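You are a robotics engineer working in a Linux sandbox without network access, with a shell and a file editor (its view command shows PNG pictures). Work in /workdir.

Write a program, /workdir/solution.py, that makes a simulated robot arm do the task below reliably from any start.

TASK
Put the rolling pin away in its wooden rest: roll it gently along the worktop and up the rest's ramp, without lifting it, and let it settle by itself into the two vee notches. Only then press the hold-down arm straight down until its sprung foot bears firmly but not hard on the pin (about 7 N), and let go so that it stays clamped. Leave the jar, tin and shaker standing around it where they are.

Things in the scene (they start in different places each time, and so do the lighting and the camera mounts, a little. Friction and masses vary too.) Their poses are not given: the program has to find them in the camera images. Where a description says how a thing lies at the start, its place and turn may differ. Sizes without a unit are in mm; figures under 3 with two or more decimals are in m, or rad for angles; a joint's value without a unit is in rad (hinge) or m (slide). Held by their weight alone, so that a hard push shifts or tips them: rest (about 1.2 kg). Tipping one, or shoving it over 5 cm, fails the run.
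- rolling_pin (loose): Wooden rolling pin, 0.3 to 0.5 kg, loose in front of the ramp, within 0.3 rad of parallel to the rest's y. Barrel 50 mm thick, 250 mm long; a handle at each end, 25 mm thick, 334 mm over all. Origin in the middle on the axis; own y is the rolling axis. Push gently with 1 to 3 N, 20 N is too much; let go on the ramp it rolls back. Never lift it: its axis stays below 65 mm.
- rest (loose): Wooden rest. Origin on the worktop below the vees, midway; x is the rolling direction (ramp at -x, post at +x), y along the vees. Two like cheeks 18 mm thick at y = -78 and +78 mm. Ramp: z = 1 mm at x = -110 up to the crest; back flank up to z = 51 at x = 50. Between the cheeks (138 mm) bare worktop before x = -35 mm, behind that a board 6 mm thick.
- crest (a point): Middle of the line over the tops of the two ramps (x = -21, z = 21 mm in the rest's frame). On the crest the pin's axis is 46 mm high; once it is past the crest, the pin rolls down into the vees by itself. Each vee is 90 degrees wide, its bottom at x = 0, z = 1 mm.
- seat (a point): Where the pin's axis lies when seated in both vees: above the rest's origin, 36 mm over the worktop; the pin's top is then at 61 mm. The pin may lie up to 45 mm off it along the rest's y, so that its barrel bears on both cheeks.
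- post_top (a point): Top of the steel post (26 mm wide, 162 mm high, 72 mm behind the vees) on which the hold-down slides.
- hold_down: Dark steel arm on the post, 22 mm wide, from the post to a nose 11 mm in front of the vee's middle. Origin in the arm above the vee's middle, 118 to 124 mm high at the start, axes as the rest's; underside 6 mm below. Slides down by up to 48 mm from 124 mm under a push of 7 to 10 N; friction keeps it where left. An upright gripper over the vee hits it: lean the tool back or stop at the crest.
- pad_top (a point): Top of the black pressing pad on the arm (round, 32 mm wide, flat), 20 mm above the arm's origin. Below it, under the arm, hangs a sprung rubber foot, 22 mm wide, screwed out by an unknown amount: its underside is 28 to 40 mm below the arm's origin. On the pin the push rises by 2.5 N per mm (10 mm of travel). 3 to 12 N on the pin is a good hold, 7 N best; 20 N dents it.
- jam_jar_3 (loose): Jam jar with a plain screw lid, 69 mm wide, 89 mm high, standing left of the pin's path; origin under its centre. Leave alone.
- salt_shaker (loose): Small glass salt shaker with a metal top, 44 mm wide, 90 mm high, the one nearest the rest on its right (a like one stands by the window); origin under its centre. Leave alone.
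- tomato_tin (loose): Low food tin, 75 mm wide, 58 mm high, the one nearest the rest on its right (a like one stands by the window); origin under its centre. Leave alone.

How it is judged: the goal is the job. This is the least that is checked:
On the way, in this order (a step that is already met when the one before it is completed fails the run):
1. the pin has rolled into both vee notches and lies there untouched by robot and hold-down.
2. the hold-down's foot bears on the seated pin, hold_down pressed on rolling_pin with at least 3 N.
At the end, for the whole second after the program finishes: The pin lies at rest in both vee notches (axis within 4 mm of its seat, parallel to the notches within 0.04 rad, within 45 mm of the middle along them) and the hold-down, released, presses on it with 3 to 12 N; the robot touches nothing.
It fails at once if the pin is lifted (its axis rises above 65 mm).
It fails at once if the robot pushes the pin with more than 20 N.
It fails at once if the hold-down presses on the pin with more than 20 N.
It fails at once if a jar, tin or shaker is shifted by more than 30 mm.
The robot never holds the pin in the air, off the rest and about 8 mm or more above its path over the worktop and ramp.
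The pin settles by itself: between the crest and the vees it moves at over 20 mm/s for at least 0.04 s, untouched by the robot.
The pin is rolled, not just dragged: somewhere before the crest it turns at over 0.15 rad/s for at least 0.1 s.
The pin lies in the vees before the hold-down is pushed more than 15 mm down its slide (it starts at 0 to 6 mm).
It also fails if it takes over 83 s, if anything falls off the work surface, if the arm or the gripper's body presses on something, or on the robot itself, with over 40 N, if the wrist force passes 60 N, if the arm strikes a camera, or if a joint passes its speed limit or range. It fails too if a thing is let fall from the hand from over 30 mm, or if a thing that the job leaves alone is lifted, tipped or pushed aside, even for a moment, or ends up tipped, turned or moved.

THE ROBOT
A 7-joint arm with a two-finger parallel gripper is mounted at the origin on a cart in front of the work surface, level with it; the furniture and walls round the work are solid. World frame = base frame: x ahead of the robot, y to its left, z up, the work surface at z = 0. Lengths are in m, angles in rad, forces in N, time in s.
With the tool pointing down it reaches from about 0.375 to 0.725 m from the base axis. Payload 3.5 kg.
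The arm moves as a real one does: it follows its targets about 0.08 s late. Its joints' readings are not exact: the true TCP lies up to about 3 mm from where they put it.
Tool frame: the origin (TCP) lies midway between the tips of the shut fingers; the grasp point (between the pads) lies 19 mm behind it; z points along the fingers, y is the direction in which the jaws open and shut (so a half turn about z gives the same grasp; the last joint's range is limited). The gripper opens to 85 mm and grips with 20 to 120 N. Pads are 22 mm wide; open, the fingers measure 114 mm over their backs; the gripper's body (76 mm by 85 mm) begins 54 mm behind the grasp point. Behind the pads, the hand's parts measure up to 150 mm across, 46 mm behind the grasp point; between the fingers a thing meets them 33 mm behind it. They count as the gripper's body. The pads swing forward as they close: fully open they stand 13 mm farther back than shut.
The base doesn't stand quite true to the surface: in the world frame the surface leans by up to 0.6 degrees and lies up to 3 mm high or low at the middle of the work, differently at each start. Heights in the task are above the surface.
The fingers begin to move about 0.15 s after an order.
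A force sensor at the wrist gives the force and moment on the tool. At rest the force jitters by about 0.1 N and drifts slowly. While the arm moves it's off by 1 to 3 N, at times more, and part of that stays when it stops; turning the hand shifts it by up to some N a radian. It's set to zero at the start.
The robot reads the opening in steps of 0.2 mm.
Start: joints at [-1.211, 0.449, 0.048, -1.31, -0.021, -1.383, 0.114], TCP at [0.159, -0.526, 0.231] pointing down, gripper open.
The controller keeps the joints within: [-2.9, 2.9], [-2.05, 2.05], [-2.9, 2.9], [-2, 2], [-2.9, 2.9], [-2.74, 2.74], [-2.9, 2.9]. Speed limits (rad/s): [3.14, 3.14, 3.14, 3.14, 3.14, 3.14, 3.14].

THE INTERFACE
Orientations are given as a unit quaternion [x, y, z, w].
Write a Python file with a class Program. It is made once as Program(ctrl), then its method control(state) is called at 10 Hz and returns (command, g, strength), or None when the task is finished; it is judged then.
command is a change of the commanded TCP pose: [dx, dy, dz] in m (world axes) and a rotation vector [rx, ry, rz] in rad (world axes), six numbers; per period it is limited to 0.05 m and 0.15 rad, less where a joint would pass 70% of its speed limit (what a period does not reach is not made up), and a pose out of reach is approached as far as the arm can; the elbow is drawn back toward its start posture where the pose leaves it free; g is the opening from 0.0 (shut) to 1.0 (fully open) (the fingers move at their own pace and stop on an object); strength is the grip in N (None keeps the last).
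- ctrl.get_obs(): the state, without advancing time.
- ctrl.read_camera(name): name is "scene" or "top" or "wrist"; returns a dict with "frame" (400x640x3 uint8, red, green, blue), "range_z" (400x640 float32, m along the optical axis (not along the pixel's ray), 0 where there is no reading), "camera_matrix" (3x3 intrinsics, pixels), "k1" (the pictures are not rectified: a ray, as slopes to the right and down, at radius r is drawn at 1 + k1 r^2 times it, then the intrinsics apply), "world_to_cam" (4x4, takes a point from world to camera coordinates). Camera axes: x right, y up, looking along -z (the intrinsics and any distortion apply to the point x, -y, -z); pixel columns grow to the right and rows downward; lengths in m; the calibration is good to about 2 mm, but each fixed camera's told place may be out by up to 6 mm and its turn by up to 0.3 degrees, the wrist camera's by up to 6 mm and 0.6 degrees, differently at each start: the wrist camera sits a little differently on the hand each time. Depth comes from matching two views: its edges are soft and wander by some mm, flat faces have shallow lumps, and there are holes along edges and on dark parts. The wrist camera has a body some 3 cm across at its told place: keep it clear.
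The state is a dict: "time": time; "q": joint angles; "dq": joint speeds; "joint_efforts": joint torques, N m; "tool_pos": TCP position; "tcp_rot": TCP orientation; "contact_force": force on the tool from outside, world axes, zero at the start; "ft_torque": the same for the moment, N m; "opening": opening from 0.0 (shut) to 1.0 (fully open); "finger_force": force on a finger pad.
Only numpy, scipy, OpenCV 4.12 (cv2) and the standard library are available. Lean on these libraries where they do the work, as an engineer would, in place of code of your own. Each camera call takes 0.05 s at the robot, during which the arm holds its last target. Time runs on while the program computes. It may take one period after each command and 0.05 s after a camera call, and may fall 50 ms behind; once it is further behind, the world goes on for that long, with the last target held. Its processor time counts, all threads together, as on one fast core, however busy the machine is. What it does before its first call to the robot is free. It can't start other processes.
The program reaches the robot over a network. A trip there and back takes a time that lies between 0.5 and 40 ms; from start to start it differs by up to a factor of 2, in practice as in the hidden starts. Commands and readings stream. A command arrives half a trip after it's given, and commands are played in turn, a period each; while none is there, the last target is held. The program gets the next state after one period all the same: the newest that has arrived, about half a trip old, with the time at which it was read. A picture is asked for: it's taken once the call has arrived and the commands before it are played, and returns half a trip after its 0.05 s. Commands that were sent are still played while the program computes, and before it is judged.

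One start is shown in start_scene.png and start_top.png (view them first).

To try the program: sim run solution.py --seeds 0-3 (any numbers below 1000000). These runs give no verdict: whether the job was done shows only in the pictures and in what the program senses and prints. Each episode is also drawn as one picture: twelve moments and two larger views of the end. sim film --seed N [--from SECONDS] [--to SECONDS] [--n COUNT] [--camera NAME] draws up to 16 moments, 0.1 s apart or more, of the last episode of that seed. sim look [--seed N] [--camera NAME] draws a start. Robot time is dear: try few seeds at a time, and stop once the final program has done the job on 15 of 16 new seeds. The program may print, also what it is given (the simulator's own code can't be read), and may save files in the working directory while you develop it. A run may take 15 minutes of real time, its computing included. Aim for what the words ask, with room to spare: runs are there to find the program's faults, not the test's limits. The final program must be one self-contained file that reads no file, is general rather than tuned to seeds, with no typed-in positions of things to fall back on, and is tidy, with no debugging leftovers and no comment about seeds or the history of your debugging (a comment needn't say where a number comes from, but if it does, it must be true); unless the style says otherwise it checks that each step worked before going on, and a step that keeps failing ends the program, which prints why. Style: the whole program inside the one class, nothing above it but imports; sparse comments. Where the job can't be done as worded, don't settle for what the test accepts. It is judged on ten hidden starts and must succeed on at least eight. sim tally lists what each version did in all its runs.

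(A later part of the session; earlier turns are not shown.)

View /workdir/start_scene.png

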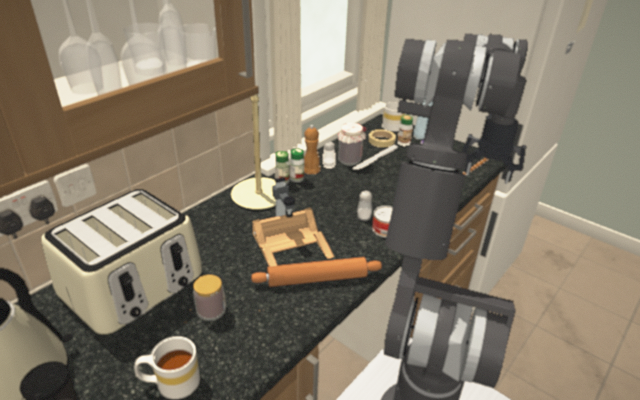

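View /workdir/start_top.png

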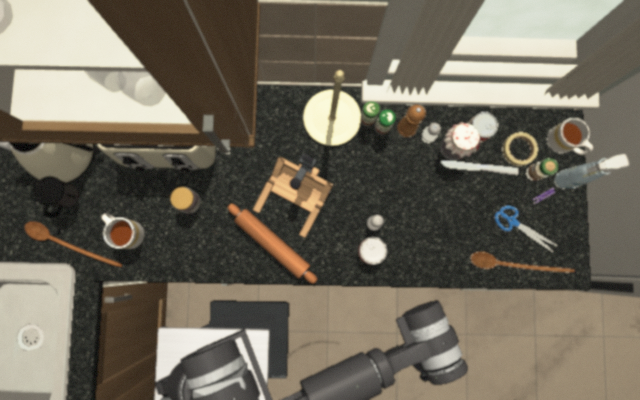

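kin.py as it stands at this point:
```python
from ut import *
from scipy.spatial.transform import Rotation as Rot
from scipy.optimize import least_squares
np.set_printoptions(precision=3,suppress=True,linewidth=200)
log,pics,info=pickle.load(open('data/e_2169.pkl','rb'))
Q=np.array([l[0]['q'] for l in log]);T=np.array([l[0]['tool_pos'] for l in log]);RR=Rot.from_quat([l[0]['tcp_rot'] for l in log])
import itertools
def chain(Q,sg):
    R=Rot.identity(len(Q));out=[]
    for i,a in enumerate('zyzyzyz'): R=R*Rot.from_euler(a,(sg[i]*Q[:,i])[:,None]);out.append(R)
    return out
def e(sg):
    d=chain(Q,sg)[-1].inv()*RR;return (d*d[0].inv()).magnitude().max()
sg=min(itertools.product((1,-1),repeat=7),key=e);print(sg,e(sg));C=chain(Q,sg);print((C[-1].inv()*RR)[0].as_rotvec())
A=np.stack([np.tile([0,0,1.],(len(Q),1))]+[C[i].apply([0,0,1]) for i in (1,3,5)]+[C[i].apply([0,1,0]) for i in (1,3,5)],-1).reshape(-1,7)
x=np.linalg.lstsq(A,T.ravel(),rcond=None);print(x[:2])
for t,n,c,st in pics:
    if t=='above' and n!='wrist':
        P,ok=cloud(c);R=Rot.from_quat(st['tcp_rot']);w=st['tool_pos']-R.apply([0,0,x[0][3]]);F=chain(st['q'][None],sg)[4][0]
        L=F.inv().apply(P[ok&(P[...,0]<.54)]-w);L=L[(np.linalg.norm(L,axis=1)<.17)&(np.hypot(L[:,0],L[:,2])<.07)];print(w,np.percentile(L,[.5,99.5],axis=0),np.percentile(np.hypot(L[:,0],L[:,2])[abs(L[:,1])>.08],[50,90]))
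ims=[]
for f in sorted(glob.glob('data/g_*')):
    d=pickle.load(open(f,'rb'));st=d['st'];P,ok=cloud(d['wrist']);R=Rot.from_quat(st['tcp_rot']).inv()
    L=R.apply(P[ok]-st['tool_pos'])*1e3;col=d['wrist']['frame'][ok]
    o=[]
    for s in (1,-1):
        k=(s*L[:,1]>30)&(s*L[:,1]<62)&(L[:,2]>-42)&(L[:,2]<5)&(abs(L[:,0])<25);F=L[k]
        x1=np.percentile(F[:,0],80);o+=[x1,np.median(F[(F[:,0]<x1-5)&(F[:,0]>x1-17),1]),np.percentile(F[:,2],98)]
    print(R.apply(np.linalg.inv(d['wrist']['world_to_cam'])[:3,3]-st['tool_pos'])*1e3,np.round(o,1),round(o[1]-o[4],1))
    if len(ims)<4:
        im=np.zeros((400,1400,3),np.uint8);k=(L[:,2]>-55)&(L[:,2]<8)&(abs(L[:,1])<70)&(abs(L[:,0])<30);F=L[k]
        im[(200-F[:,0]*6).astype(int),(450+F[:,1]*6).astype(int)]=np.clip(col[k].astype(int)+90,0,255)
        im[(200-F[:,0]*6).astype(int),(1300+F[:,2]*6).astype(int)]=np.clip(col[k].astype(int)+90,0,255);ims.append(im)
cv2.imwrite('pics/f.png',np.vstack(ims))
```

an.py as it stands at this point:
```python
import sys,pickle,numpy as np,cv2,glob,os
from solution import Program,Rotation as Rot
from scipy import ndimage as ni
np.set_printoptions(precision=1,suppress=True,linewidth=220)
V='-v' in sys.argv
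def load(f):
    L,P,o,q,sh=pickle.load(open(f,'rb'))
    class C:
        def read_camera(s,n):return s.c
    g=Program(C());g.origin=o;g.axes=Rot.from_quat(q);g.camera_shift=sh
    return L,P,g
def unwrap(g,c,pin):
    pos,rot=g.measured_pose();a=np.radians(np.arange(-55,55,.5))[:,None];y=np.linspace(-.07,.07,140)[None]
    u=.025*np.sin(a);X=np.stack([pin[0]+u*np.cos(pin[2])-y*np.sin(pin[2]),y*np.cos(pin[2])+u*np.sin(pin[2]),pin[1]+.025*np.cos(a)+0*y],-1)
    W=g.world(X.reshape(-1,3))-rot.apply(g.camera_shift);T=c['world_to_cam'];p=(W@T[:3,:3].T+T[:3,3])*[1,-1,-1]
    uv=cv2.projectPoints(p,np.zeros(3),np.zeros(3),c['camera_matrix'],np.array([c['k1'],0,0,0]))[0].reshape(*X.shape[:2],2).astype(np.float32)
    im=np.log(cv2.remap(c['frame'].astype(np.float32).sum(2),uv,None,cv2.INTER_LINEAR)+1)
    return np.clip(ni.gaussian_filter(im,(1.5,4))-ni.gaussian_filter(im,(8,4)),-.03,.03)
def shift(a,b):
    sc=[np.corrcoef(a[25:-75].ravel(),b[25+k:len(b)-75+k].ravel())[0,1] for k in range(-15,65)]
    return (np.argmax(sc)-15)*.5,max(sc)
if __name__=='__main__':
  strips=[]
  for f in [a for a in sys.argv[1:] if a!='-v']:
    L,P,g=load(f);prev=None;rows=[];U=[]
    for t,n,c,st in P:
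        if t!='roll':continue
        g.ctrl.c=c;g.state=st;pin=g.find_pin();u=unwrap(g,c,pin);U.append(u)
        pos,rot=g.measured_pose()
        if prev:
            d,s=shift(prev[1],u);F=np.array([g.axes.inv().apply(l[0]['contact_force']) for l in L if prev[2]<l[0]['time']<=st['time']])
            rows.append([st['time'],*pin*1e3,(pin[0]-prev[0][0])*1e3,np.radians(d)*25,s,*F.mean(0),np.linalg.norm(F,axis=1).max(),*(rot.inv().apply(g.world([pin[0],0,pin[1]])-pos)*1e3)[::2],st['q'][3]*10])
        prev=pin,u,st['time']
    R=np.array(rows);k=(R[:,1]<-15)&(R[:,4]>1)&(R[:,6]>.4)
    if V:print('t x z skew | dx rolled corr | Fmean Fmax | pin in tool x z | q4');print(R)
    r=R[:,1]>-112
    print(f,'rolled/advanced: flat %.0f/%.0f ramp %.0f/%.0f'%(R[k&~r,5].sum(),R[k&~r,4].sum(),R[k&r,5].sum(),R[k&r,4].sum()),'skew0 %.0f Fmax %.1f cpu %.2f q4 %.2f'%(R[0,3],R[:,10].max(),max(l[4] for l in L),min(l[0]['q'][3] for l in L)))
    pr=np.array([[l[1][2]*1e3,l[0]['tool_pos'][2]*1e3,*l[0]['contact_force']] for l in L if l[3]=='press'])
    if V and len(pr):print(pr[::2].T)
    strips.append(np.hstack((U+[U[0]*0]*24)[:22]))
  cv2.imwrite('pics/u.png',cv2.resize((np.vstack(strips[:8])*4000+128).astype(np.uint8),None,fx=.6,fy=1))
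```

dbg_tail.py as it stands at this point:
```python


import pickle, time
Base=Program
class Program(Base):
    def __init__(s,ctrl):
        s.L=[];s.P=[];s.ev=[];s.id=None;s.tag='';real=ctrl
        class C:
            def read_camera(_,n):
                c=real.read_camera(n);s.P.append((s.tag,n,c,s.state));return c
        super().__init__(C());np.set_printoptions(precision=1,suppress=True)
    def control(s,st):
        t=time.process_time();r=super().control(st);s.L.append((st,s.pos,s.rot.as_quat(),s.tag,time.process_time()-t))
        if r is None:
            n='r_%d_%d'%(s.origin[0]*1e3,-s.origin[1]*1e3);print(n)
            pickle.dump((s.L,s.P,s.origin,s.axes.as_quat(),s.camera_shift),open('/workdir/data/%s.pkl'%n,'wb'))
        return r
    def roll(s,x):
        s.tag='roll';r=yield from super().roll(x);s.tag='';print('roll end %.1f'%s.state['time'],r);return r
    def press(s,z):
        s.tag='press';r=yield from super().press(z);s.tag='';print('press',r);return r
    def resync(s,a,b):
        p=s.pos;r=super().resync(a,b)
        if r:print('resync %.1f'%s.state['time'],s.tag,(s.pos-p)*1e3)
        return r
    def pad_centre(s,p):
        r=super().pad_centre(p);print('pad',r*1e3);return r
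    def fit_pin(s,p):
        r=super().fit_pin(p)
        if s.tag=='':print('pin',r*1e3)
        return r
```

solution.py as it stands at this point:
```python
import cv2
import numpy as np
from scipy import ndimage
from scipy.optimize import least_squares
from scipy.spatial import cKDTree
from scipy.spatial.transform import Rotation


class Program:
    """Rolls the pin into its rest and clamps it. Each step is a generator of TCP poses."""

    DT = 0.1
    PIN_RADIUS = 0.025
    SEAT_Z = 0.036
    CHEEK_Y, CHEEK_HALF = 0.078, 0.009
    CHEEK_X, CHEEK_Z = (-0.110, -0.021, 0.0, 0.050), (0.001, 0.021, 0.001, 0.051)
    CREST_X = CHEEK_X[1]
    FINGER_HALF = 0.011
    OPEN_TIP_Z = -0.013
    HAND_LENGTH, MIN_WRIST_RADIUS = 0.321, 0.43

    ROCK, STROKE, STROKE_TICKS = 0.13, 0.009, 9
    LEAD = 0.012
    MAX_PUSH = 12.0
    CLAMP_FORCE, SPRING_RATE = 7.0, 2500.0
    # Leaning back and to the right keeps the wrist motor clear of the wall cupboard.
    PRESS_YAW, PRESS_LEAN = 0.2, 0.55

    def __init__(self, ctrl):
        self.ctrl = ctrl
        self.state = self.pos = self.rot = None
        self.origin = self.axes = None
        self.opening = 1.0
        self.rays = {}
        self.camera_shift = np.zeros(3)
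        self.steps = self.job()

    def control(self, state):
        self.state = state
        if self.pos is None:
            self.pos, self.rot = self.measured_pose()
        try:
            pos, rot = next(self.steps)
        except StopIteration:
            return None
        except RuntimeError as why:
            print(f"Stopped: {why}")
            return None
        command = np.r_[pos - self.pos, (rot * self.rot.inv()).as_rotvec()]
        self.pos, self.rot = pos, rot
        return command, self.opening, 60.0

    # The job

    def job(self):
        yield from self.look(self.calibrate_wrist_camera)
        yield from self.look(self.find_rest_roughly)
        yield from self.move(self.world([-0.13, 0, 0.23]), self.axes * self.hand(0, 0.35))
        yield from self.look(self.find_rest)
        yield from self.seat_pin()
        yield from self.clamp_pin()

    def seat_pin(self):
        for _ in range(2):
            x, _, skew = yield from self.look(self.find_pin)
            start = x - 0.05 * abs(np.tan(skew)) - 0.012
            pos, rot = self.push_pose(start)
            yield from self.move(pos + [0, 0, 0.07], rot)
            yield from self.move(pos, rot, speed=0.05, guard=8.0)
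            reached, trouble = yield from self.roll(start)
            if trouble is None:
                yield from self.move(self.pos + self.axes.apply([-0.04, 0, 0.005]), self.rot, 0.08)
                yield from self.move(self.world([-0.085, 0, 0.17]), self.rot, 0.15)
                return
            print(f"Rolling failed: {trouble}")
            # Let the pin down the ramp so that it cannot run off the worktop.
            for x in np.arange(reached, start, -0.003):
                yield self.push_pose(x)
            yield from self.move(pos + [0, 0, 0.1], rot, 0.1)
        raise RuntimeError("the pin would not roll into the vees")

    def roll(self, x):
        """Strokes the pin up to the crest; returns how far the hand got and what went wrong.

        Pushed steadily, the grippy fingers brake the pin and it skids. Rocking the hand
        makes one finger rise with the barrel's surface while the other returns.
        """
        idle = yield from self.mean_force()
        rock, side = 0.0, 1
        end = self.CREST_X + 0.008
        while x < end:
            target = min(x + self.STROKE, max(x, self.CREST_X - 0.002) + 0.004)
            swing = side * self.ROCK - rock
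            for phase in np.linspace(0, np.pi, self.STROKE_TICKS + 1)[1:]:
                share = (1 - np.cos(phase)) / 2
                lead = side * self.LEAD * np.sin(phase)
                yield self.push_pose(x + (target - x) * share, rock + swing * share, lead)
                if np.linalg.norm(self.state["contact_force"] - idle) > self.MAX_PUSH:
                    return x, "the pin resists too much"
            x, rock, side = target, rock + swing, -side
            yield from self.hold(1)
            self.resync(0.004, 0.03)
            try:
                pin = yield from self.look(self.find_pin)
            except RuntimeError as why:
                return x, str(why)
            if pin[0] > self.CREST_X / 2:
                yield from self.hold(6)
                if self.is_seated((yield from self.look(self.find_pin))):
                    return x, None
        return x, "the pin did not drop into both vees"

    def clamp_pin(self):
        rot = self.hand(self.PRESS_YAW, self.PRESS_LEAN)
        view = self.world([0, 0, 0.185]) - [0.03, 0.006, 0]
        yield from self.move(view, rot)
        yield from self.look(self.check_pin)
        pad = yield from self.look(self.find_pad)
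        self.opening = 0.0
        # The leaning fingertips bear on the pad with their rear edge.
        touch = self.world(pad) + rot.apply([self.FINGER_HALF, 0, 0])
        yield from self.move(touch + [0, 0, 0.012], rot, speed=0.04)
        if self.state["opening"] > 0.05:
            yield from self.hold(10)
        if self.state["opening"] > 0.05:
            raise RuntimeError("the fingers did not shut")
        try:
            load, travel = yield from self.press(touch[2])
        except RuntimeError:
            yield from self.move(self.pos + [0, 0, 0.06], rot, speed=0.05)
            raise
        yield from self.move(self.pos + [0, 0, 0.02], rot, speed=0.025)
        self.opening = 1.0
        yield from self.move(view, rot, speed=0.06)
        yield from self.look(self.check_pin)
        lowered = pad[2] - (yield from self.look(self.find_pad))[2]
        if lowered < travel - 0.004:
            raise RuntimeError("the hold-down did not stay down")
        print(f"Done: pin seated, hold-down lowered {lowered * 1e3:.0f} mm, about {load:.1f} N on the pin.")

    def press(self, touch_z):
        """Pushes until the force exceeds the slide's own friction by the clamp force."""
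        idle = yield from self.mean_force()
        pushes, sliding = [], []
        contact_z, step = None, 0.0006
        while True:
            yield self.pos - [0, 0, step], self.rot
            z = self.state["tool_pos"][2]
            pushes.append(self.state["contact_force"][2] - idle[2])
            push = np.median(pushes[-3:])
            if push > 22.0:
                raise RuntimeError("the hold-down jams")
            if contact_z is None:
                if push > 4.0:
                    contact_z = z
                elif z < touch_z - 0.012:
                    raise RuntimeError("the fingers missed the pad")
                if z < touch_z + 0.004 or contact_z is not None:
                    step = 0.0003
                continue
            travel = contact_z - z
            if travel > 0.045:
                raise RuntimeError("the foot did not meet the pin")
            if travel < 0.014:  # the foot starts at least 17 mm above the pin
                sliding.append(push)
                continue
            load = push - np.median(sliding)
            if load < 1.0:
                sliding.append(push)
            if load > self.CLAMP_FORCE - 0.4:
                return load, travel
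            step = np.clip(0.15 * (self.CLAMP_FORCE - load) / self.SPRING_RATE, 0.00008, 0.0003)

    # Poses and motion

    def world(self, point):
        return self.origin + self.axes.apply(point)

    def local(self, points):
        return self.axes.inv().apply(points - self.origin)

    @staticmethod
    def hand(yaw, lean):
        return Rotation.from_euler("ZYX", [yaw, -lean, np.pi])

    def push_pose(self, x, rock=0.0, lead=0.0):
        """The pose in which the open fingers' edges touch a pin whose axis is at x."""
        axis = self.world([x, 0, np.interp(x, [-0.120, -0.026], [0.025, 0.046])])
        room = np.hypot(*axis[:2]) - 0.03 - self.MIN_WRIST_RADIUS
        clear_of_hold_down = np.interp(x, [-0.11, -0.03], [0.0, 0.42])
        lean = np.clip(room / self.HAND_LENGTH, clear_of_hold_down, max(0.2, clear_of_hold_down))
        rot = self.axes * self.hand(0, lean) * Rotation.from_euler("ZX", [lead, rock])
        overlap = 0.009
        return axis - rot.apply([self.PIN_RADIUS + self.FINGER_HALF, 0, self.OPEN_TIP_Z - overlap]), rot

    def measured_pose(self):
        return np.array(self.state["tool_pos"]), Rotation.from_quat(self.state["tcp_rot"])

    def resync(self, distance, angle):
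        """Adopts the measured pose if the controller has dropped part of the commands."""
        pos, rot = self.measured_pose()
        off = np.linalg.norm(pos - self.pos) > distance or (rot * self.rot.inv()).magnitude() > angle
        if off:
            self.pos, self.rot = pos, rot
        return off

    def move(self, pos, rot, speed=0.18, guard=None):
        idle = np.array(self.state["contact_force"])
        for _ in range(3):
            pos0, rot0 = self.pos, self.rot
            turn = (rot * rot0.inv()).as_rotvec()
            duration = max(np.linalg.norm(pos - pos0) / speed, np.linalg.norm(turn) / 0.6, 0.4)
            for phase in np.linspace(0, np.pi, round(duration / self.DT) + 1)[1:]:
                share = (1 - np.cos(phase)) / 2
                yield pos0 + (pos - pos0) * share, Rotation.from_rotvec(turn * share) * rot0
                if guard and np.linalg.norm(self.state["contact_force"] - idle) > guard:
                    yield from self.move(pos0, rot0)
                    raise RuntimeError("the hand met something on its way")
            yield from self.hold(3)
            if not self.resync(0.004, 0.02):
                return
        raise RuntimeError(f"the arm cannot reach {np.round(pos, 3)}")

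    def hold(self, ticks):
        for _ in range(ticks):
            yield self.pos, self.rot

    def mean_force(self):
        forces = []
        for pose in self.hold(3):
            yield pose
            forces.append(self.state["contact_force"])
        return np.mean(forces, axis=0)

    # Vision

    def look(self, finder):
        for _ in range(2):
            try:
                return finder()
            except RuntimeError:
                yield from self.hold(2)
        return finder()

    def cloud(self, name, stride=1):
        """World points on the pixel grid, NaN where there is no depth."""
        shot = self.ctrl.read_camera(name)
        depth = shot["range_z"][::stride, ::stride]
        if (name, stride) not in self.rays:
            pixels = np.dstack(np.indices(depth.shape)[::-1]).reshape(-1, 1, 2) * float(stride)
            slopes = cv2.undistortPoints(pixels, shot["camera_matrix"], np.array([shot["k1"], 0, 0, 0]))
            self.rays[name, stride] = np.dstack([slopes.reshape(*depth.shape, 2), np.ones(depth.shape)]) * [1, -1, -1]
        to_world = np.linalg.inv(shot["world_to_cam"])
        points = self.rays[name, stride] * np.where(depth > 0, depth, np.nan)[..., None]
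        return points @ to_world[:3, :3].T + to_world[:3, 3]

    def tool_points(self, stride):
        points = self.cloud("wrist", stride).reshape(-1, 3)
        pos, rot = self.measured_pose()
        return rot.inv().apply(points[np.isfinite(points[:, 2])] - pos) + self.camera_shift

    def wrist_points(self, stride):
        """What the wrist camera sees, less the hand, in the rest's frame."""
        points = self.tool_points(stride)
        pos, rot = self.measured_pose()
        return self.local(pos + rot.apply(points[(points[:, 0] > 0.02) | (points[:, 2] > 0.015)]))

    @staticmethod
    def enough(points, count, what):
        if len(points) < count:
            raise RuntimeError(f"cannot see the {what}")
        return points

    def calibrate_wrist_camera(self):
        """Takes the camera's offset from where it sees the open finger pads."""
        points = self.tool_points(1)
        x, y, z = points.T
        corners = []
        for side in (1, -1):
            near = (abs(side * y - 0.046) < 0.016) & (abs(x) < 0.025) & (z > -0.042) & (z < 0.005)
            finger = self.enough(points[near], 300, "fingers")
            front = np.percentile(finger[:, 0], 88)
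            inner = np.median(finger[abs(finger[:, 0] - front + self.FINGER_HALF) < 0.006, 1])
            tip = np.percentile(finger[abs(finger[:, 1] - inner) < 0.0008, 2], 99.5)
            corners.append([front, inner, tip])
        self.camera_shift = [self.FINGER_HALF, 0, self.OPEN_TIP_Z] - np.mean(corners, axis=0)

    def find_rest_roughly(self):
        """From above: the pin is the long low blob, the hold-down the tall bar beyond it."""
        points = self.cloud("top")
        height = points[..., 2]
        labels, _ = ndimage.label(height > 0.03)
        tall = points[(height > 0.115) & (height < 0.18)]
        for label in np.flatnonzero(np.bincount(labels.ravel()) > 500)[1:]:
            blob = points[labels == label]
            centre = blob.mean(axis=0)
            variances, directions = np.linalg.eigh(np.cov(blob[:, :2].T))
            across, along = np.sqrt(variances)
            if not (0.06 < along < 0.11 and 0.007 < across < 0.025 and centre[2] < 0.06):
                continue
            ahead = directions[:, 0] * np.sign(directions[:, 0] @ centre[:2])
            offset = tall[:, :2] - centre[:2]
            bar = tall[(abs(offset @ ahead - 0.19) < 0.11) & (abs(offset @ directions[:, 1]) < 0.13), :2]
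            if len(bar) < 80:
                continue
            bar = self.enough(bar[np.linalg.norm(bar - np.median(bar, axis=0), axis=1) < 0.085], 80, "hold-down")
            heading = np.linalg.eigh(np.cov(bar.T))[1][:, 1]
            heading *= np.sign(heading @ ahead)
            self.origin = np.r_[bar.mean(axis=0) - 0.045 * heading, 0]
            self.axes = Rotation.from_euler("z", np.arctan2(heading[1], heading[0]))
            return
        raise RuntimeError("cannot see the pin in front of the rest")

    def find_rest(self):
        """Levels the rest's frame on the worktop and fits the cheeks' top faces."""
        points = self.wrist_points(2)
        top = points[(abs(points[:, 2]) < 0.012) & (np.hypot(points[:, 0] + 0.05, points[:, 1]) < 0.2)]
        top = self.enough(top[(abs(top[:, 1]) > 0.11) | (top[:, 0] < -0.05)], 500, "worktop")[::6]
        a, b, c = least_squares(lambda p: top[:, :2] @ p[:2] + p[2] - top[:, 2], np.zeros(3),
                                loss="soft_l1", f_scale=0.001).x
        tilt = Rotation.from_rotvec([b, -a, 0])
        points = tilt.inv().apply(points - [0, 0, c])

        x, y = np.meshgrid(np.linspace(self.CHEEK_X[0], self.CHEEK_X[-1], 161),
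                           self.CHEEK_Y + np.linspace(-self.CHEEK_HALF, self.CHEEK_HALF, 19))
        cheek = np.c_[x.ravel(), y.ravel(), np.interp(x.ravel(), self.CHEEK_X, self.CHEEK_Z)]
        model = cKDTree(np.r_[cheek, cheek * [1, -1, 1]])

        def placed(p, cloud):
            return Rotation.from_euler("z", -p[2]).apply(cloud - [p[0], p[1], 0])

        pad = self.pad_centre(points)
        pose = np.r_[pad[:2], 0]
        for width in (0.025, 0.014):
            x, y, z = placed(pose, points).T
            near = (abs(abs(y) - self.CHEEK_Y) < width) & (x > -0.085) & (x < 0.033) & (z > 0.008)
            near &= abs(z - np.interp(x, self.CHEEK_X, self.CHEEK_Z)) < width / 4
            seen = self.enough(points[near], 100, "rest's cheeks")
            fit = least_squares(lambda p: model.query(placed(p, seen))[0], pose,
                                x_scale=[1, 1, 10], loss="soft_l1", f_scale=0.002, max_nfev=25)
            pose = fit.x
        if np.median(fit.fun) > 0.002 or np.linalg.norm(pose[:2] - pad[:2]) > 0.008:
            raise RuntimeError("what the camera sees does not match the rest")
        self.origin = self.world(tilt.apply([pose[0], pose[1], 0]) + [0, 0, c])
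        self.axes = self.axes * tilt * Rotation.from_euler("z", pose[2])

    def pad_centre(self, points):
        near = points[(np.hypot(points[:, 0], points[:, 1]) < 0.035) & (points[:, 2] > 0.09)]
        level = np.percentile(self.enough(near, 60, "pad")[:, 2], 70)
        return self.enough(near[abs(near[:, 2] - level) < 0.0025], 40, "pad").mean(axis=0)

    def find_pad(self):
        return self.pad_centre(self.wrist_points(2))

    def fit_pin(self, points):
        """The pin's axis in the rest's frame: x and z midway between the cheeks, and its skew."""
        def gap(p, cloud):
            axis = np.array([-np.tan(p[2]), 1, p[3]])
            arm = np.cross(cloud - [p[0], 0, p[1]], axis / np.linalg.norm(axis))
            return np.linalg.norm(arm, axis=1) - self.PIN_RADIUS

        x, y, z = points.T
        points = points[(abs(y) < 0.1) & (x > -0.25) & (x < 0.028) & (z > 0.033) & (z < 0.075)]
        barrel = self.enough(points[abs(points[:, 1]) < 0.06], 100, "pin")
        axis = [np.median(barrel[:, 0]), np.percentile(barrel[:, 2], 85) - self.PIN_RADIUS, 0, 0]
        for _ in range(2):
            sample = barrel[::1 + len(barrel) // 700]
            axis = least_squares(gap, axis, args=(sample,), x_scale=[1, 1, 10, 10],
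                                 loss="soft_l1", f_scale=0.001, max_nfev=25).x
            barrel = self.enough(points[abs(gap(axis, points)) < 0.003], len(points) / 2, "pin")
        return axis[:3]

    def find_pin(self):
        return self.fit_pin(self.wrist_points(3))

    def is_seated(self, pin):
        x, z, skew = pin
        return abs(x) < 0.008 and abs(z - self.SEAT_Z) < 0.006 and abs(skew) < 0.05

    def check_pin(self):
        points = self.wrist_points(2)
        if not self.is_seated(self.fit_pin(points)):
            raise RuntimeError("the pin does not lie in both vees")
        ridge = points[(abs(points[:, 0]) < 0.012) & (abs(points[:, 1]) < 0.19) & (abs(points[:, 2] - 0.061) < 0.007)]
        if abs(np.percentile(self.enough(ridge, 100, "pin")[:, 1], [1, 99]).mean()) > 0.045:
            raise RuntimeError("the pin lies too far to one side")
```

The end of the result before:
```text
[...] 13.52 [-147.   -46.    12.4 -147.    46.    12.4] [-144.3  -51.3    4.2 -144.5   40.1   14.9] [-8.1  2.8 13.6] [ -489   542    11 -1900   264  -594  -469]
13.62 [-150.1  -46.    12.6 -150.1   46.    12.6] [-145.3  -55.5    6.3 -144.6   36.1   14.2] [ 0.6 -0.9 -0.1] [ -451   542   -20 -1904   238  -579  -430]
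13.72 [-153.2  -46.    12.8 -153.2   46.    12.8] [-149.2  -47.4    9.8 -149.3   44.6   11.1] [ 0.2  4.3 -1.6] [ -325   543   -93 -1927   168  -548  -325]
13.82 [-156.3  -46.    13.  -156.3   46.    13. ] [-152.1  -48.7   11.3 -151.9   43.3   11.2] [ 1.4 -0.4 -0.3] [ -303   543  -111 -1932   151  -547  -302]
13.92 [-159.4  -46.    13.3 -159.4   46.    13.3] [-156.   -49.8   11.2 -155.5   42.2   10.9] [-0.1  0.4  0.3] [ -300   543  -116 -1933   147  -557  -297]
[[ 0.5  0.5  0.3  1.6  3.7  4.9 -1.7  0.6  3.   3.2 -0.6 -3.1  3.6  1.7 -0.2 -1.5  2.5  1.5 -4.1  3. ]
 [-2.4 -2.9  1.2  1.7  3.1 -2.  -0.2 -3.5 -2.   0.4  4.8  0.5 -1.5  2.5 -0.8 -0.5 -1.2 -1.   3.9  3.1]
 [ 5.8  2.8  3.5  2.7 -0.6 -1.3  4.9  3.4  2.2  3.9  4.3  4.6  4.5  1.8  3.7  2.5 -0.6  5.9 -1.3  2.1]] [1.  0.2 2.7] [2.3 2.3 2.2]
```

```bash
cd /workdir; python3 - <<'E'
s=open('solution.py').read()
def between(a,b,new):
    global s
    i=s.index(a);j=s.index(b,i);s=s[:i]+new+s[j:]
def rep(a,b):
    global s
    assert s.count(a)==1,a;s=s.replace(a,b)
between("    HAND_LENGTH,","    MAX_PUSH","\n")
between("    def roll(self","    def clamp_pin",'''    def roll(self, x):
        """Squares the pin and rolls it to the crest; returns how far the hand got and what went wrong.

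        Still fingers brake the barrel: that swings a skewed pin square, but makes it skid on the ramp.
        Working the jaws in and out spends their friction along the barrel, so that it turns freely.
        """
        idle = yield from self.mean_force()
        squaring, lift = True, 0.0
        for tick in itertools.count():
            push = np.linalg.norm(self.state["contact_force"] - idle)
            if push > self.MAX_PUSH:
                return x, "the pin resists too much"
            if tick % 5 == 0:
                try:
                    pin_x, _, skew = yield from self.look(self.find_pin)
                    if pin_x > self.CREST_X / 2 or x > self.CREST_X + 0.012:
                        yield from self.hold(6)
                        if self.is_seated((yield from self.look(self.find_pin))):
                            return x, None
                except RuntimeError as why:
                    return x, str(why)
                if x > self.CREST_X + 0.012:
                    return x, "the pin did not drop into both vees"
            squaring = squaring and abs(skew) > 0.03 and push < 7.0 and x < -0.06
            if not squaring:
                lift = min(lift + 0.003, self.JAW_LIFT)
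            if lift == self.JAW_LIFT:
                self.opening = 0.35 if tick % 8 < 4 else 0.85
            x += 0.001 if x < self.CREST_X - 0.004 else 0.0005
            yield self.push_pose(x, lift)

''')
rep("    MAX_PUSH = 12.0","    JAW_LIFT = 0.012\n    MAX_PUSH = 12.0")
rep("import cv2","import itertools\n\nimport cv2")
rep("yield self.push_pose(x)\n","yield self.push_pose(x, self.JAW_LIFT)\n            self.opening = 1.0\n")
rep("                yield from self.move(self.world([-0.085","                self.opening = 1.0\n                yield from self.move(self.world([-0.085")
between("    def push_pose","    def measured_pose",'''    def push_pose(self, x, lift=0.0):
        """The pose in which the fingers' front edges touch a pin whose axis is at x."""
        rise = np.interp(x, [-0.120, -0.026], [0, 0.021])
        lean = np.interp(x, [-0.14, -0.04], [0, 0.42])  # keeps the camera off the hold-down
        z = 0.012 + self.OPEN_TIP_Z + lift + 0.6 * rise + 0.005 * lean
        below = self.PIN_RADIUS + rise - z
        behind = (self.PIN_RADIUS + self.FINGER_HALF - below * np.sin(lean)) / np.cos(lean)
        return self.world([x - behind, 0, z]), self.axes * self.hand(0, lean)

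''')
rep("2], 99.5)\n","2], 99.5) + 0.0027  # soft edges shorten it\n")
rep("            yield self.pos - [0, 0, step], self.rot\n","""            sideways = np.clip(4e-5 * (self.state["contact_force"] - idle)[:2], -0.0002, 0.0002)
            yield self.pos + np.r_[sideways, -step], self.rot
""")
open('solution.py','w').write(s)
s=open('an.py').read()
rep("range(-15,65)","range(-15,50)");rep("(U+[U[0]*0]*24)","(U[6:]+[U[0]*0]*24)");rep("pr[::2].T","pr[::3].T")
rep("    r=R[:,1]","    if V:print(np.array([l[0]['opening']*100 for l in L if l[3]=='roll'][80:110]))\n    r=R[:,1]")
open('an.py','w').write(s)
E
rm data/r_*; cat solution.py dbg_tail.py > dbg.py; sim run dbg.py --seeds 0-1 && python3 an.py -v data/r_*
```

View /workdir/pics/u.png

```text
seed 0: stopped at 46.93 s: the program stopped with an error, or used up its computing time (46.93 s)
  peaks (forces smoothed over 0.04 s; joint_speed as a share of its limit): {'wrist_N': 16.19, 'joint_speed': 0.49}
  printed:
    Traceback (most recent call last):
      File "/workdir/dbg.py", line 404, in control
        pickle.dump((s.L,s.P,s.origin,s.axes.as_quat(),s.camera_shift),open('/workdir/data/%s.pkl'%n,'wb'))
        ~~~~~~~~~~~^^^^^^^^^^^^^^^^^^^^^^^^^^^^^^^^^^^^^^^^^^^^^^^^^^^^^^^^^^^^^^^^^^^^^^^^^^^^^^^^^^^^^^^^
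    OSError: [Errno 27] File too large
    pad [  0.2   1.6 138.5]
    pin [-156.    24.5   93.9]
    roll end 25.5 (np.float64(-0.016166813025868282), None)
    pin [-0.5 35.6  2.6]
    pad [ -0.6  -2.4 138.6]
    press (np.float64(6.683742800833288), np.float64(0.022081116651777144))
    pin [-0.4 35.6  3. ]
    pad [ -0.7  -2.4 116.8]
    Done: pin seated, hold-down lowered 22 mm, about 6.7 N on the pin.
    r_556_363
seed 1: stopped at 49.67 s: the program stopped with an error, or used up its computing time (49.67 s)
  peaks (forces smoothed over 0.04 s; joint_speed as a share of its limit): {'wrist_N': 15.88, 'joint_speed': 0.52}
  printed:
    Traceback (most recent call last):
      File "/workdir/dbg.py", line 404, in control
        pickle.dump((s.L,s.P,s.origin,s.axes.as_quat(),s.camera_shift),open('/workdir/data/%s.pkl'%n,'wb'))
        ~~~~~~~~~~~^^^^^^^^^^^^^^^^^^^^^^^^^^^^^^^^^^^^^^^^^^^^^^^^^^^^^^^^^^^^^^^^^^^^^^^^^^^^^^^^^^^^^^^^
    OSError: [Errno 27] File too large
    pad [  8.9  -4.4 142. ]
    pin [-149.5   24.7 -307.8]
    roll end 26.1 (np.float64(-0.015893632707724953), None)
    pin [ 0.3 36.3 -0.6]
    pad [ -0.8  -0.9 142.3]
    press (np.float64(6.648207016319494), np.float64(0.030932149488647642))
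    pin [ 0.2 36.2  1.1]
    pad [ -0.6  -0.9 111.7]
    Done: pin seated, hold-down lowered 31 mm, about 6.6 N on the pin.
    r_573_253
seed 0 drawn, picture: /workdir/pics/film_32_0.png
seed 1 drawn, picture: /workdir/pics/film_32_1.png
2 run
Traceback (most recent call last):
  File "/workdir/an.py", line 25, in <module>
    L,P,g=load(f);prev=None;rows=[];U=[]
          ~~~~^^^
  File "/workdir/an.py", line 7, in load
    L,P,o,q,sh=pickle.load(open(f,'rb'))
               ~~~~~~~~~~~^^^^^^^^^^^^^^
_pickle.UnpicklingError: pickle data was truncated
```

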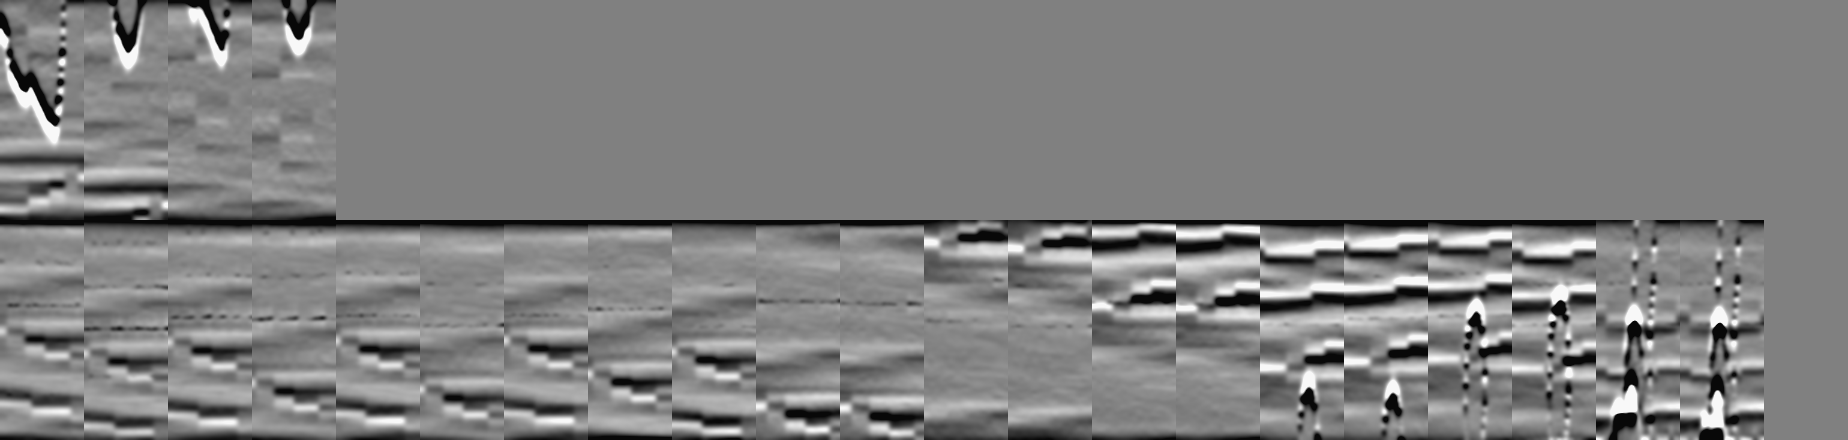

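```bash
cd /workdir; python3 - <<'E'
s=open('dbg_tail.py').read()
s=s.replace("s.P.append((s.tag,n,c,s.state))","s.P.append((s.tag,n,dict(c,range_z=None,frame=cv2.cvtColor(c['frame'],cv2.COLOR_RGB2GRAY)[...,None]),s.state))")
s=s.replace("r=super().fit_pin(p)\n","r=super().fit_pin(p);s.P[-1][2]['pin']=r\n")
s=s.replace("print('pin',r*1e3)","q=p[(abs(p[:,0]-r[0]+p[:,1]*np.tan(r[2]))<.012)&(abs(p[:,1])<.19)&(abs(p[:,2]-r[1]-.025)<.007),1];print('pin',r*1e3,'ends',np.percentile(q,[1,99])*1e3)")
open('dbg_tail.py','w').write(s)
s=open('an.py').read()
s=s.replace("if t!='roll':","if t!='roll' or 'pin' not in c:").replace("pin=g.find_pin()","pin=c['pin']")
open('an.py','w').write(s)
E
rm -f data/r_*; cat solution.py dbg_tail.py > dbg.py; sim run dbg.py --seeds 1-2 && python3 an.py -v data/r_*
```

View /workdir/pics/u.png

```text
seed 1: ran (50.97 s)
  peaks (forces smoothed over 0.04 s; joint_speed as a share of its limit): {'wrist_N': 15.88, 'joint_speed': 0.52}
  printed:
    pad [  8.9  -4.4 142. ]
    pin [-149.5   24.7 -307.8] ends [-82.9 112.5]
    roll end 26.1 (np.float64(-0.015893632707724953), None)
    pin [ 0.3 36.3 -0.6] ends [-77.6 120. ]
    pad [ -0.8  -0.9 142.3]
    press (np.float64(6.648207016319494), np.float64(0.030932149488647642))
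    pin [ 0.2 36.2  1.1] ends [-80.3 119.6]
    pad [ -0.6  -0.9 111.7]
    Done: pin seated, hold-down lowered 31 mm, about 6.6 N on the pin.
    r_573_253
seed 2: ran (51.39 s)
  peaks (forces smoothed over 0.04 s; joint_speed as a share of its limit): {'wrist_N': 16.42, 'joint_speed': 0.52}
  printed:
    resync 2.6  [-4.5 -0.9 -0.3]
    pad [ -2.9  -2.9 139.9]
    pin [-168.8   24.6  -28.4] ends [-137.8  101.8]
    roll end 27.2 (np.float64(-0.01826871061299165), None)
    pin [ 1.1 35.6  2.7] ends [-110.6  119.7]
    pad [  0.1  -0.7 139.8]
    press (np.float64(6.874779550349029), np.float64(0.02567063052037405))
    pin [ 1.1 35.6  2.2] ends [-110.6  120.1]
    pad [  0.2  -0.5 114.5]
    Done: pin seated, hold-down lowered 25 mm, about 6.9 N on the pin.
    r_551_325
seed 1 drawn, picture: /workdir/pics/film_34_1.png
seed 2 drawn, picture: /workdir/pics/film_34_2.png
2 run
t x z skew | dx rolled corr | Fmean Fmax | pin in tool x z | q4
[[   7.4 -167.7   24.1  -28.5    0.     0.     0.5    0.2   -0.     0.1    1.1   45.6  -13.1  -19.6]
 [   8.  -167.8   24.1  -27.5   -0.1    0.2    0.3   -0.1   -0.2   -0.2    0.5   40.3  -11.9  -19.4]
 [   8.5 -166.7   24.2  -27.3    1.1    1.3    0.8   -0.1    0.1    0.1    0.4   36.8  -12.4  -19.2]
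 [   9.1 -161.5   24.2  -28.1    5.2   -0.7    0.5   -0.1   -0.2    0.1    1.    36.8  -12.3  -19.1]
 [   9.7 -154.6   24.2  -27.     6.9    0.     0.4    0.    -0.1    0.     0.7   38.6  -12.4  -18.9]
 [  10.3 -151.6   24.2  -26.1    3.     1.3    0.4   -0.3   -0.1    0.2    1.9   37.   -12.5  -18.8]
 [  10.8 -144.3   24.3  -27.8    7.4   -1.3    0.5   -0.     0.1   -0.1    0.5   38.9  -12.5  -18.6]
 [  11.4 -141.4   24.3  -27.8    2.8    2.4    0.8   -0.2   -0.    -0.     0.5   37.   -12.5  -18.5]
 [  12.  -136.5   24.2  -27.3    4.9   -1.5    0.3   -0.     0.1    0.1    0.6   36.8  -12.2  -18.4]
 [  12.6 -131.5   24.3  -27.7    5.     4.8    0.4   -0.1   -0.2    0.1    1.1   37.1  -12.2  -18.5]
 [  13.2 -126.3   24.3  -26.8    5.2    5.     0.5   -0.1    0.2    0.1    0.8   36.9  -10.4  -18.5]
 [  13.8 -119.4   24.2  -25.2    6.9    6.1    0.6   -0.6   -0.2    0.3    2.4   38.6   -9.4  -18.5]
 [  14.3 -116.8   24.4  -25.8    2.6    2.8    0.8   -0.2    0.5   -0.1    1.4   36.4   -8.7  -18.6]
 [  14.9 -111.5   25.3  -15.9    5.3   -2.8    0.7   -2.7    0.5    0.8    4.1   36.6   -8.1  -18.6]
 [  15.5 -106.8   26.3  -16.1    4.6   -3.1    0.7   -2.5   -0.1    1.     5.3   36.2   -7.5  -18.7]
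 [  16.1 -101.4   27.6  -20.6    5.4   -0.7    0.7   -1.5    1.1    0.2    3.3   36.3   -7.2  -18.7]
 [  16.6  -96.9   28.6  -11.3    4.5   -2.8    0.8   -2.4   -0.8    1.1    4.6   36.1   -6.9  -18.7]
 [  17.2  -92.9   29.4   -7.7    4.     1.1    0.7   -1.7    0.5    0.4    4.9   35.4   -6.4  -18.8]
 [  17.8  -86.1   31.    -8.     6.9    2.     0.5   -2.2    0.3    0.6    3.7   36.    -5.7  -18.8]
 [  18.4  -81.5   32.    -8.     4.6   -1.5    0.6   -2.6    0.5    1.4    4.6   36.    -5.   -18.8]
 [  19.   -77.9   32.9   -6.9    3.6    2.6    0.5   -1.4    0.7   -0.1    3.6   34.6   -5.4  -18.9]
 [  19.6  -71.3   34.3   -6.9    6.6    0.7    0.4   -2.9   -0.1    0.9    3.9   36.4   -5.   -18.9]
 [  20.1  -67.1   35.2   -8.4    4.2   -0.7    0.8   -2.5    0.1    1.     4.8   35.7   -4.6  -18.9]
 [  20.7  -62.2   36.3   -8.     4.9    3.1    0.6   -1.8    0.3    0.1    3.2   35.    -4.3  -19. ]
 [  21.3  -56.7   37.5   -6.9    5.5    0.4    0.6   -3.2    0.1    1.1    4.4   35.9   -4.   -19. ]
 [  21.9  -53.2   38.3   -3.7    3.5    0.7    0.9   -2.     0.2    0.6    4.3   34.6   -3.8  -19. ]
 [  22.4  -46.4   39.8   -6.     6.8    3.3    0.9   -2.3   -0.1    0.7    3.7   35.6   -3.2  -19. ]
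 [  23.   -41.8   40.8   -6.8    4.7    0.2    1.    -2.9    0.1    1.2    4.5   35.8   -2.9  -19. ]
 [  23.6  -39.    41.4   -6.9    2.8    1.7    1.    -1.7    0.3    0.3    3.4   34.    -3.4  -19. ]
 [  24.2  -31.2   43.1   -3.3    7.8    2.     1.    -2.7    0.1    1.     3.9   36.1   -3.1  -18.8]
 [  24.8  -26.8   44.1  -11.9    4.4   -0.2    1.    -2.2   -0.6    0.7    3.8   35.6   -3.7  -18.7]
 [  25.4  -22.5   44.7  -12.5    4.3    2.4    1.    -1.2    0.3   -0.3    2.8   35.1   -4.1  -18.5]
 [  25.9  -12.5   43.7   -5.9   10.     8.1    0.7   -0.8   -0.1    0.4    3.2   41.7   -0.2  -18.4]
 [  26.5    0.9   35.6    1.1   13.5    8.7    0.3   -0.1   -0.1    0.1    0.4   48.5   11.7  -18.4]
 [  27.2    0.9   35.6    1.1    0.     0.     1.    -0.1   -0.4   -0.     0.6   48.1   11.5  -18.3]]
[35.1 37.9 54.9 72.2 84.9 82.3 65.5 47.8 35.1 51.9 69.4 84.5 84.9 82.3 52.4 35.8 35.1 37.9 54.9 84.  84.9 82.3 65.5 47.8 35.1 37.9 54.9 72.2 84.9 68.5]
data/r_551_325.pkl rolled/advanced: flat 22/39 ramp 8/94 skew0 -29 Fmax 5.3 cpu 0.17 q4 -1.98
[[161.2 160.6 158.8 157.  155.2 153.4 151.6 150.7 149.8 148.9 148.  147.1 146.2 145.3 144.4 143.5 142.6 141.7 140.8 139.9 139.  138.1 137.2 136.3 135.4 134.5 133.6 132.7 131.8 130.9 130.  129.1 128.2 127.3 126.4 125.5
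  124.6 123.7 122.8 121.9 121.  120.1 119.2 118.3 117.6 117.1 116.7 116.4 116.1 115.9]
 [162.  162.  161.6 159.2 157.2 155.4 153.5 152.  151.2 150.2 149.3 148.4 147.5 146.6 146.  145.9 145.4 144.9 144.2 143.4 142.5 141.7 140.8 139.9 139.  138.1 137.2 136.4 135.4 134.5 133.7 132.7 131.8 131.  130.1 129.2
  128.3 127.4 126.5 125.6 124.7 123.8 123.  122.4 121.8 121.3 121.  120.8 120.6 120.4]
 [ -0.3  -0.3  -0.5  -0.1  -0.2   0.    0.1  -0.1  -0.2   0.1  -0.3   0.3   0.   -0.3  -1.7  -2.9  -3.2  -2.1  -1.6  -1.3  -0.9  -0.8  -0.5  -0.5  -0.5  -0.8  -0.5  -0.6  -0.5  -0.6  -0.3  -0.8  -0.7  -0.5  -0.7  -0.6
   -0.7  -0.5  -0.4  -0.7  -0.6  -0.6  -1.   -1.3  -1.5  -1.7  -1.6  -1.8  -1.7  -2. ]
 [  0.1  -0.   -0.1   0.1  -0.3  -0.2   0.1   0.2  -0.1   0.1   0.2  -0.    0.2   0.1   0.5   2.4   1.7   0.8   0.3   0.4   0.3   0.3   0.4  -0.1  -0.   -0.    0.1   0.2   0.3   0.1  -0.2  -0.    0.2   0.2   0.   -0.1
   -0.    0.1   0.2  -0.1  -0.2   0.1   0.5   0.5   0.4   0.7   0.6   0.8   0.7   0.9]
 [  0.3   0.1  -0.1  -0.1   0.1   0.    0.3   0.1   0.    0.1   0.1   0.3  -0.   -0.2   3.4   7.6   9.4   9.6   9.6   9.5   9.3   9.2   9.1   9.3   9.1   9.4   9.3   9.3   9.2   9.5   9.2   9.    9.4   9.4   9.3   9.5
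    9.3   9.5   9.2   9.2   9.3   9.4  10.5  11.8  12.8  14.   14.5  14.9  15.5  15.8]]
t x z skew | dx rolled corr | Fmean Fmax | pin in tool x z | q4
[[   6.7 -148.1   24.6 -310.7    0.     0.     1.     0.     0.5    0.1    1.    62.1  -25.1  -19.7]
 [   7.3 -148.2   24.6 -309.9   -0.     0.     1.    -0.1    0.4   -0.1    0.6   57.2  -25.2  -19.5]
 [   7.9 -148.    24.6 -310.3    0.2    0.2    1.    -0.1    0.2    0.2    0.5   53.1  -25.3  -19.4]
 [   8.4 -143.8   24.6 -288.9    4.1    0.2    1.    -1.6    0.3    1.3    2.3   51.8  -25.1  -19.3]
 [   9.  -139.8   24.6 -271.2    4.1    0.7    1.    -1.7    0.     1.2    2.5   50.6  -25.2  -19.1]
 [   9.6 -136.5   24.7 -239.8    3.3    0.     1.    -1.4   -0.1    1.     2.    48.9  -25.3  -19. ]
 [  10.1 -133.5   24.6 -206.6    3.     0.     1.    -1.3   -0.2    1.     1.8   46.8  -25.2  -18.8]
 [  10.7 -130.3   24.7 -172.1    3.2    0.     1.    -1.1   -0.2    0.8    1.7   45.1  -25.   -18.7]
 [  11.3 -127.2   24.7 -136.3    3.1    0.     1.    -1.4   -0.1    1.1    2.1   43.1  -24.4  -18.8]
 [  11.8 -124.1   24.7 -100.1    3.1    0.7    1.    -1.1   -0.6    0.4    1.6   41.2  -23.   -18.8]
 [  12.4 -121.1   24.7  -63.5    3.1    0.2    1.    -1.    -0.3    0.7    1.7   39.2  -22.2  -18.8]
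 [  13.  -117.9   24.7  -25.8    3.1    0.4    1.    -1.    -0.2    0.8    1.8   37.3  -21.3  -18.9]
 [  13.5 -114.9   25.1  -13.4    3.     2.2    1.    -0.4    0.3   -0.     2.4   35.6   -8.7  -18.9]
 [  14.1 -108.7   26.5    6.7    6.2    5.5    0.3   -1.7    1.1    0.4    2.9   36.    -8.   -18.9]
 [  14.7 -104.7   27.3   -1.4    4.    -0.2    1.    -2.1    0.3    0.7    4.6   35.9   -7.6  -18.9]
 [  15.2  -98.2   28.8    1.1    6.4    4.4    1.    -1.7    0.6    0.5    3.5   36.    -7.4  -18.9]
 [  15.8  -94.6   29.6    1.6    3.6    0.     1.    -2.7    0.8    0.9    4.1   35.8   -6.8  -19. ]
 [  16.4  -89.7   30.7    4.5    4.9    2.8    1.    -1.7    1.     0.4    4.    35.3   -6.5  -19. ]
 [  16.9  -83.5   32.1    1.4    6.2    3.1    1.    -2.     0.8    0.7    3.2   35.9   -6.1  -19. ]
 [  17.5  -79.6   32.9    1.7    3.9    0.4    0.9   -2.2    0.9    0.6    3.5   35.9   -5.7  -19.1]
 [  18.1  -74.3   34.1   -1.5    5.3    4.4    0.9   -1.1    1.2    0.1    3.3   35.    -5.5  -19.1]
 [  18.6  -68.8   35.3    1.7    5.5    0.4    0.9   -2.4    0.7    1.     3.4   36.    -5.   -19.1]
 [  19.2  -64.9   36.2    2.3    3.9    1.3    0.9   -1.8    0.7    0.6    3.8   35.4   -4.6  -19.2]
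 [  19.8  -58.4   37.6   -0.5    6.5    4.4    0.9   -1.4    0.3    0.2    2.8   35.4   -4.4  -19.2]
 [  20.4  -54.2   38.5    0.9    4.2    1.1    0.9   -2.6    0.8    0.9    4.1   35.7   -3.8  -19.2]
 [  20.9  -50.2   39.4    4.     4.     1.7    0.9   -1.5    0.7    0.2    3.8   34.7   -3.8  -19.3]
 [  21.5  -43.2   40.9   -0.6    7.     3.9    0.8   -1.8    0.4    0.     2.9   35.8   -3.1  -19.3]
 [  22.1  -39.6   41.7   -1.7    3.6    0.7    0.9   -1.9    0.8    0.8    3.7   35.9   -2.6  -19.3]
 [  22.6  -34.7   42.8   -1.1    4.9    3.5    0.4   -1.     0.6    0.1    2.5   34.4   -3.9  -19.1]
 [  23.2  -28.7   44.2   -0.4    6.1    2.4    0.5   -2.3    0.8    0.8    3.4   36.    -4.1  -18.9]
 [  23.8  -24.9   44.9    3.1    3.8    2.     0.5   -1.7    0.9    0.5    3.1   35.6   -4.7  -18.8]
 [  24.3  -22.6   45.2    3.5    2.3    1.7    0.4   -0.9    0.5    0.3    2.4   35.3   -5.1  -18.7]
 [  24.9  -13.2   44.3    1.9    9.4    9.2    0.5   -0.5    0.5    0.1    2.1   41.1   -1.6  -18.6]
 [  25.5    0.7   36.    -0.8   13.9   -1.5    0.2   -0.     0.5    0.1    0.7   48.3   10.7  -18.6]
 [  26.1    0.7   36.    -0.6    0.     0.     1.     0.     0.6    0.1    0.7   47.9   10.5  -18.5]]
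[35.1 39.2 56.4 73.5 84.9 81.  64.2 46.3 35.1 50.6 67.9 84.  84.9 81.  52.4 35.8 35.1 39.2 56.2 84.  84.9 81.  64.2 46.3 35.1 39.2 56.2 73.5 84.9 69.8]
data/r_573_253.pkl rolled/advanced: flat 4/33 ramp 38/86 skew0 -311 Fmax 4.6 cpu 0.17 q4 -1.98
[[162.1 161.5 159.7 157.9 156.1 154.3 152.8 151.9 151.  150.1 149.2 148.3 147.4 146.5 145.6 144.7 143.8 142.9 142.  141.1 140.2 139.3 138.4 137.5 136.6 135.7 134.8 133.9 133.  132.1 131.2 130.3 129.4 128.5 127.6 126.7
  125.8 124.9 124.  123.1 122.2 121.3 120.4 119.5 118.6 117.7 116.8 115.9 115.  114.3 113.9 113.5 113.2 113.  112.7]
 [162.6 162.6 162.5 159.7 157.7 155.8 154.  152.9 151.9 151.1 150.1 149.2 148.4 147.8 147.6 147.  146.5 145.6 144.9 144.  143.2 142.3 141.4 140.4 139.6 138.6 137.8 136.9 136.  135.1 134.2 133.4 132.4 131.6 130.6 129.8
  128.9 128.  127.1 126.2 125.3 124.5 123.6 122.7 121.8 120.9 120.  119.2 118.6 118.1 117.7 117.4 117.2 117.  116.9]
 [  0.   -0.   -0.2  -0.1  -0.1  -0.3   0.   -0.   -0.4  -0.2  -0.   -0.   -0.1  -2.1  -3.6  -2.6  -1.4  -1.   -0.7  -0.1  -0.1  -0.2  -0.1   0.1  -0.3   0.2  -0.    0.2  -0.1  -0.4  -0.2  -0.3  -0.3  -0.   -0.2  -0.1
   -0.4  -0.3  -0.4  -0.2  -0.3  -0.5  -0.3   0.   -0.1  -0.3  -0.2  -0.7  -1.2  -1.3  -1.6  -1.8  -1.8  -1.   -0.8]
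 [  0.7   0.5   0.5   0.4   0.4   0.3   0.5   0.4   0.5   0.5   0.5   0.1   0.3   1.2   2.    1.7   1.4   1.4   0.9   0.8   1.    0.7   0.9   0.9   1.    1.    0.7   0.9   0.9   0.9   1.    0.6   1.    0.9   1.1   0.6
    0.8   0.6   0.8   1.    0.9   0.6   0.8   0.9   0.6   0.7   0.9   0.9   1.3   1.3   1.2   1.5   1.5   1.    1.1]
 [  0.2  -0.1   0.3   0.   -0.1   0.2   0.4   0.4   0.4   0.4   0.4   0.1   0.4   5.1   9.4   9.7   9.7   9.6   9.6   9.6   9.6   9.8   9.6   9.6   9.6   9.3   9.6   9.6   9.7   9.4   9.5   9.4   9.3   9.5   9.8   9.6
    9.7   9.6   9.8   9.6   9.8   9.5   9.3   9.5   9.8   9.6   9.5  10.7  12.3  13.7  14.2  14.9  15.5  16.   16.2]]
```

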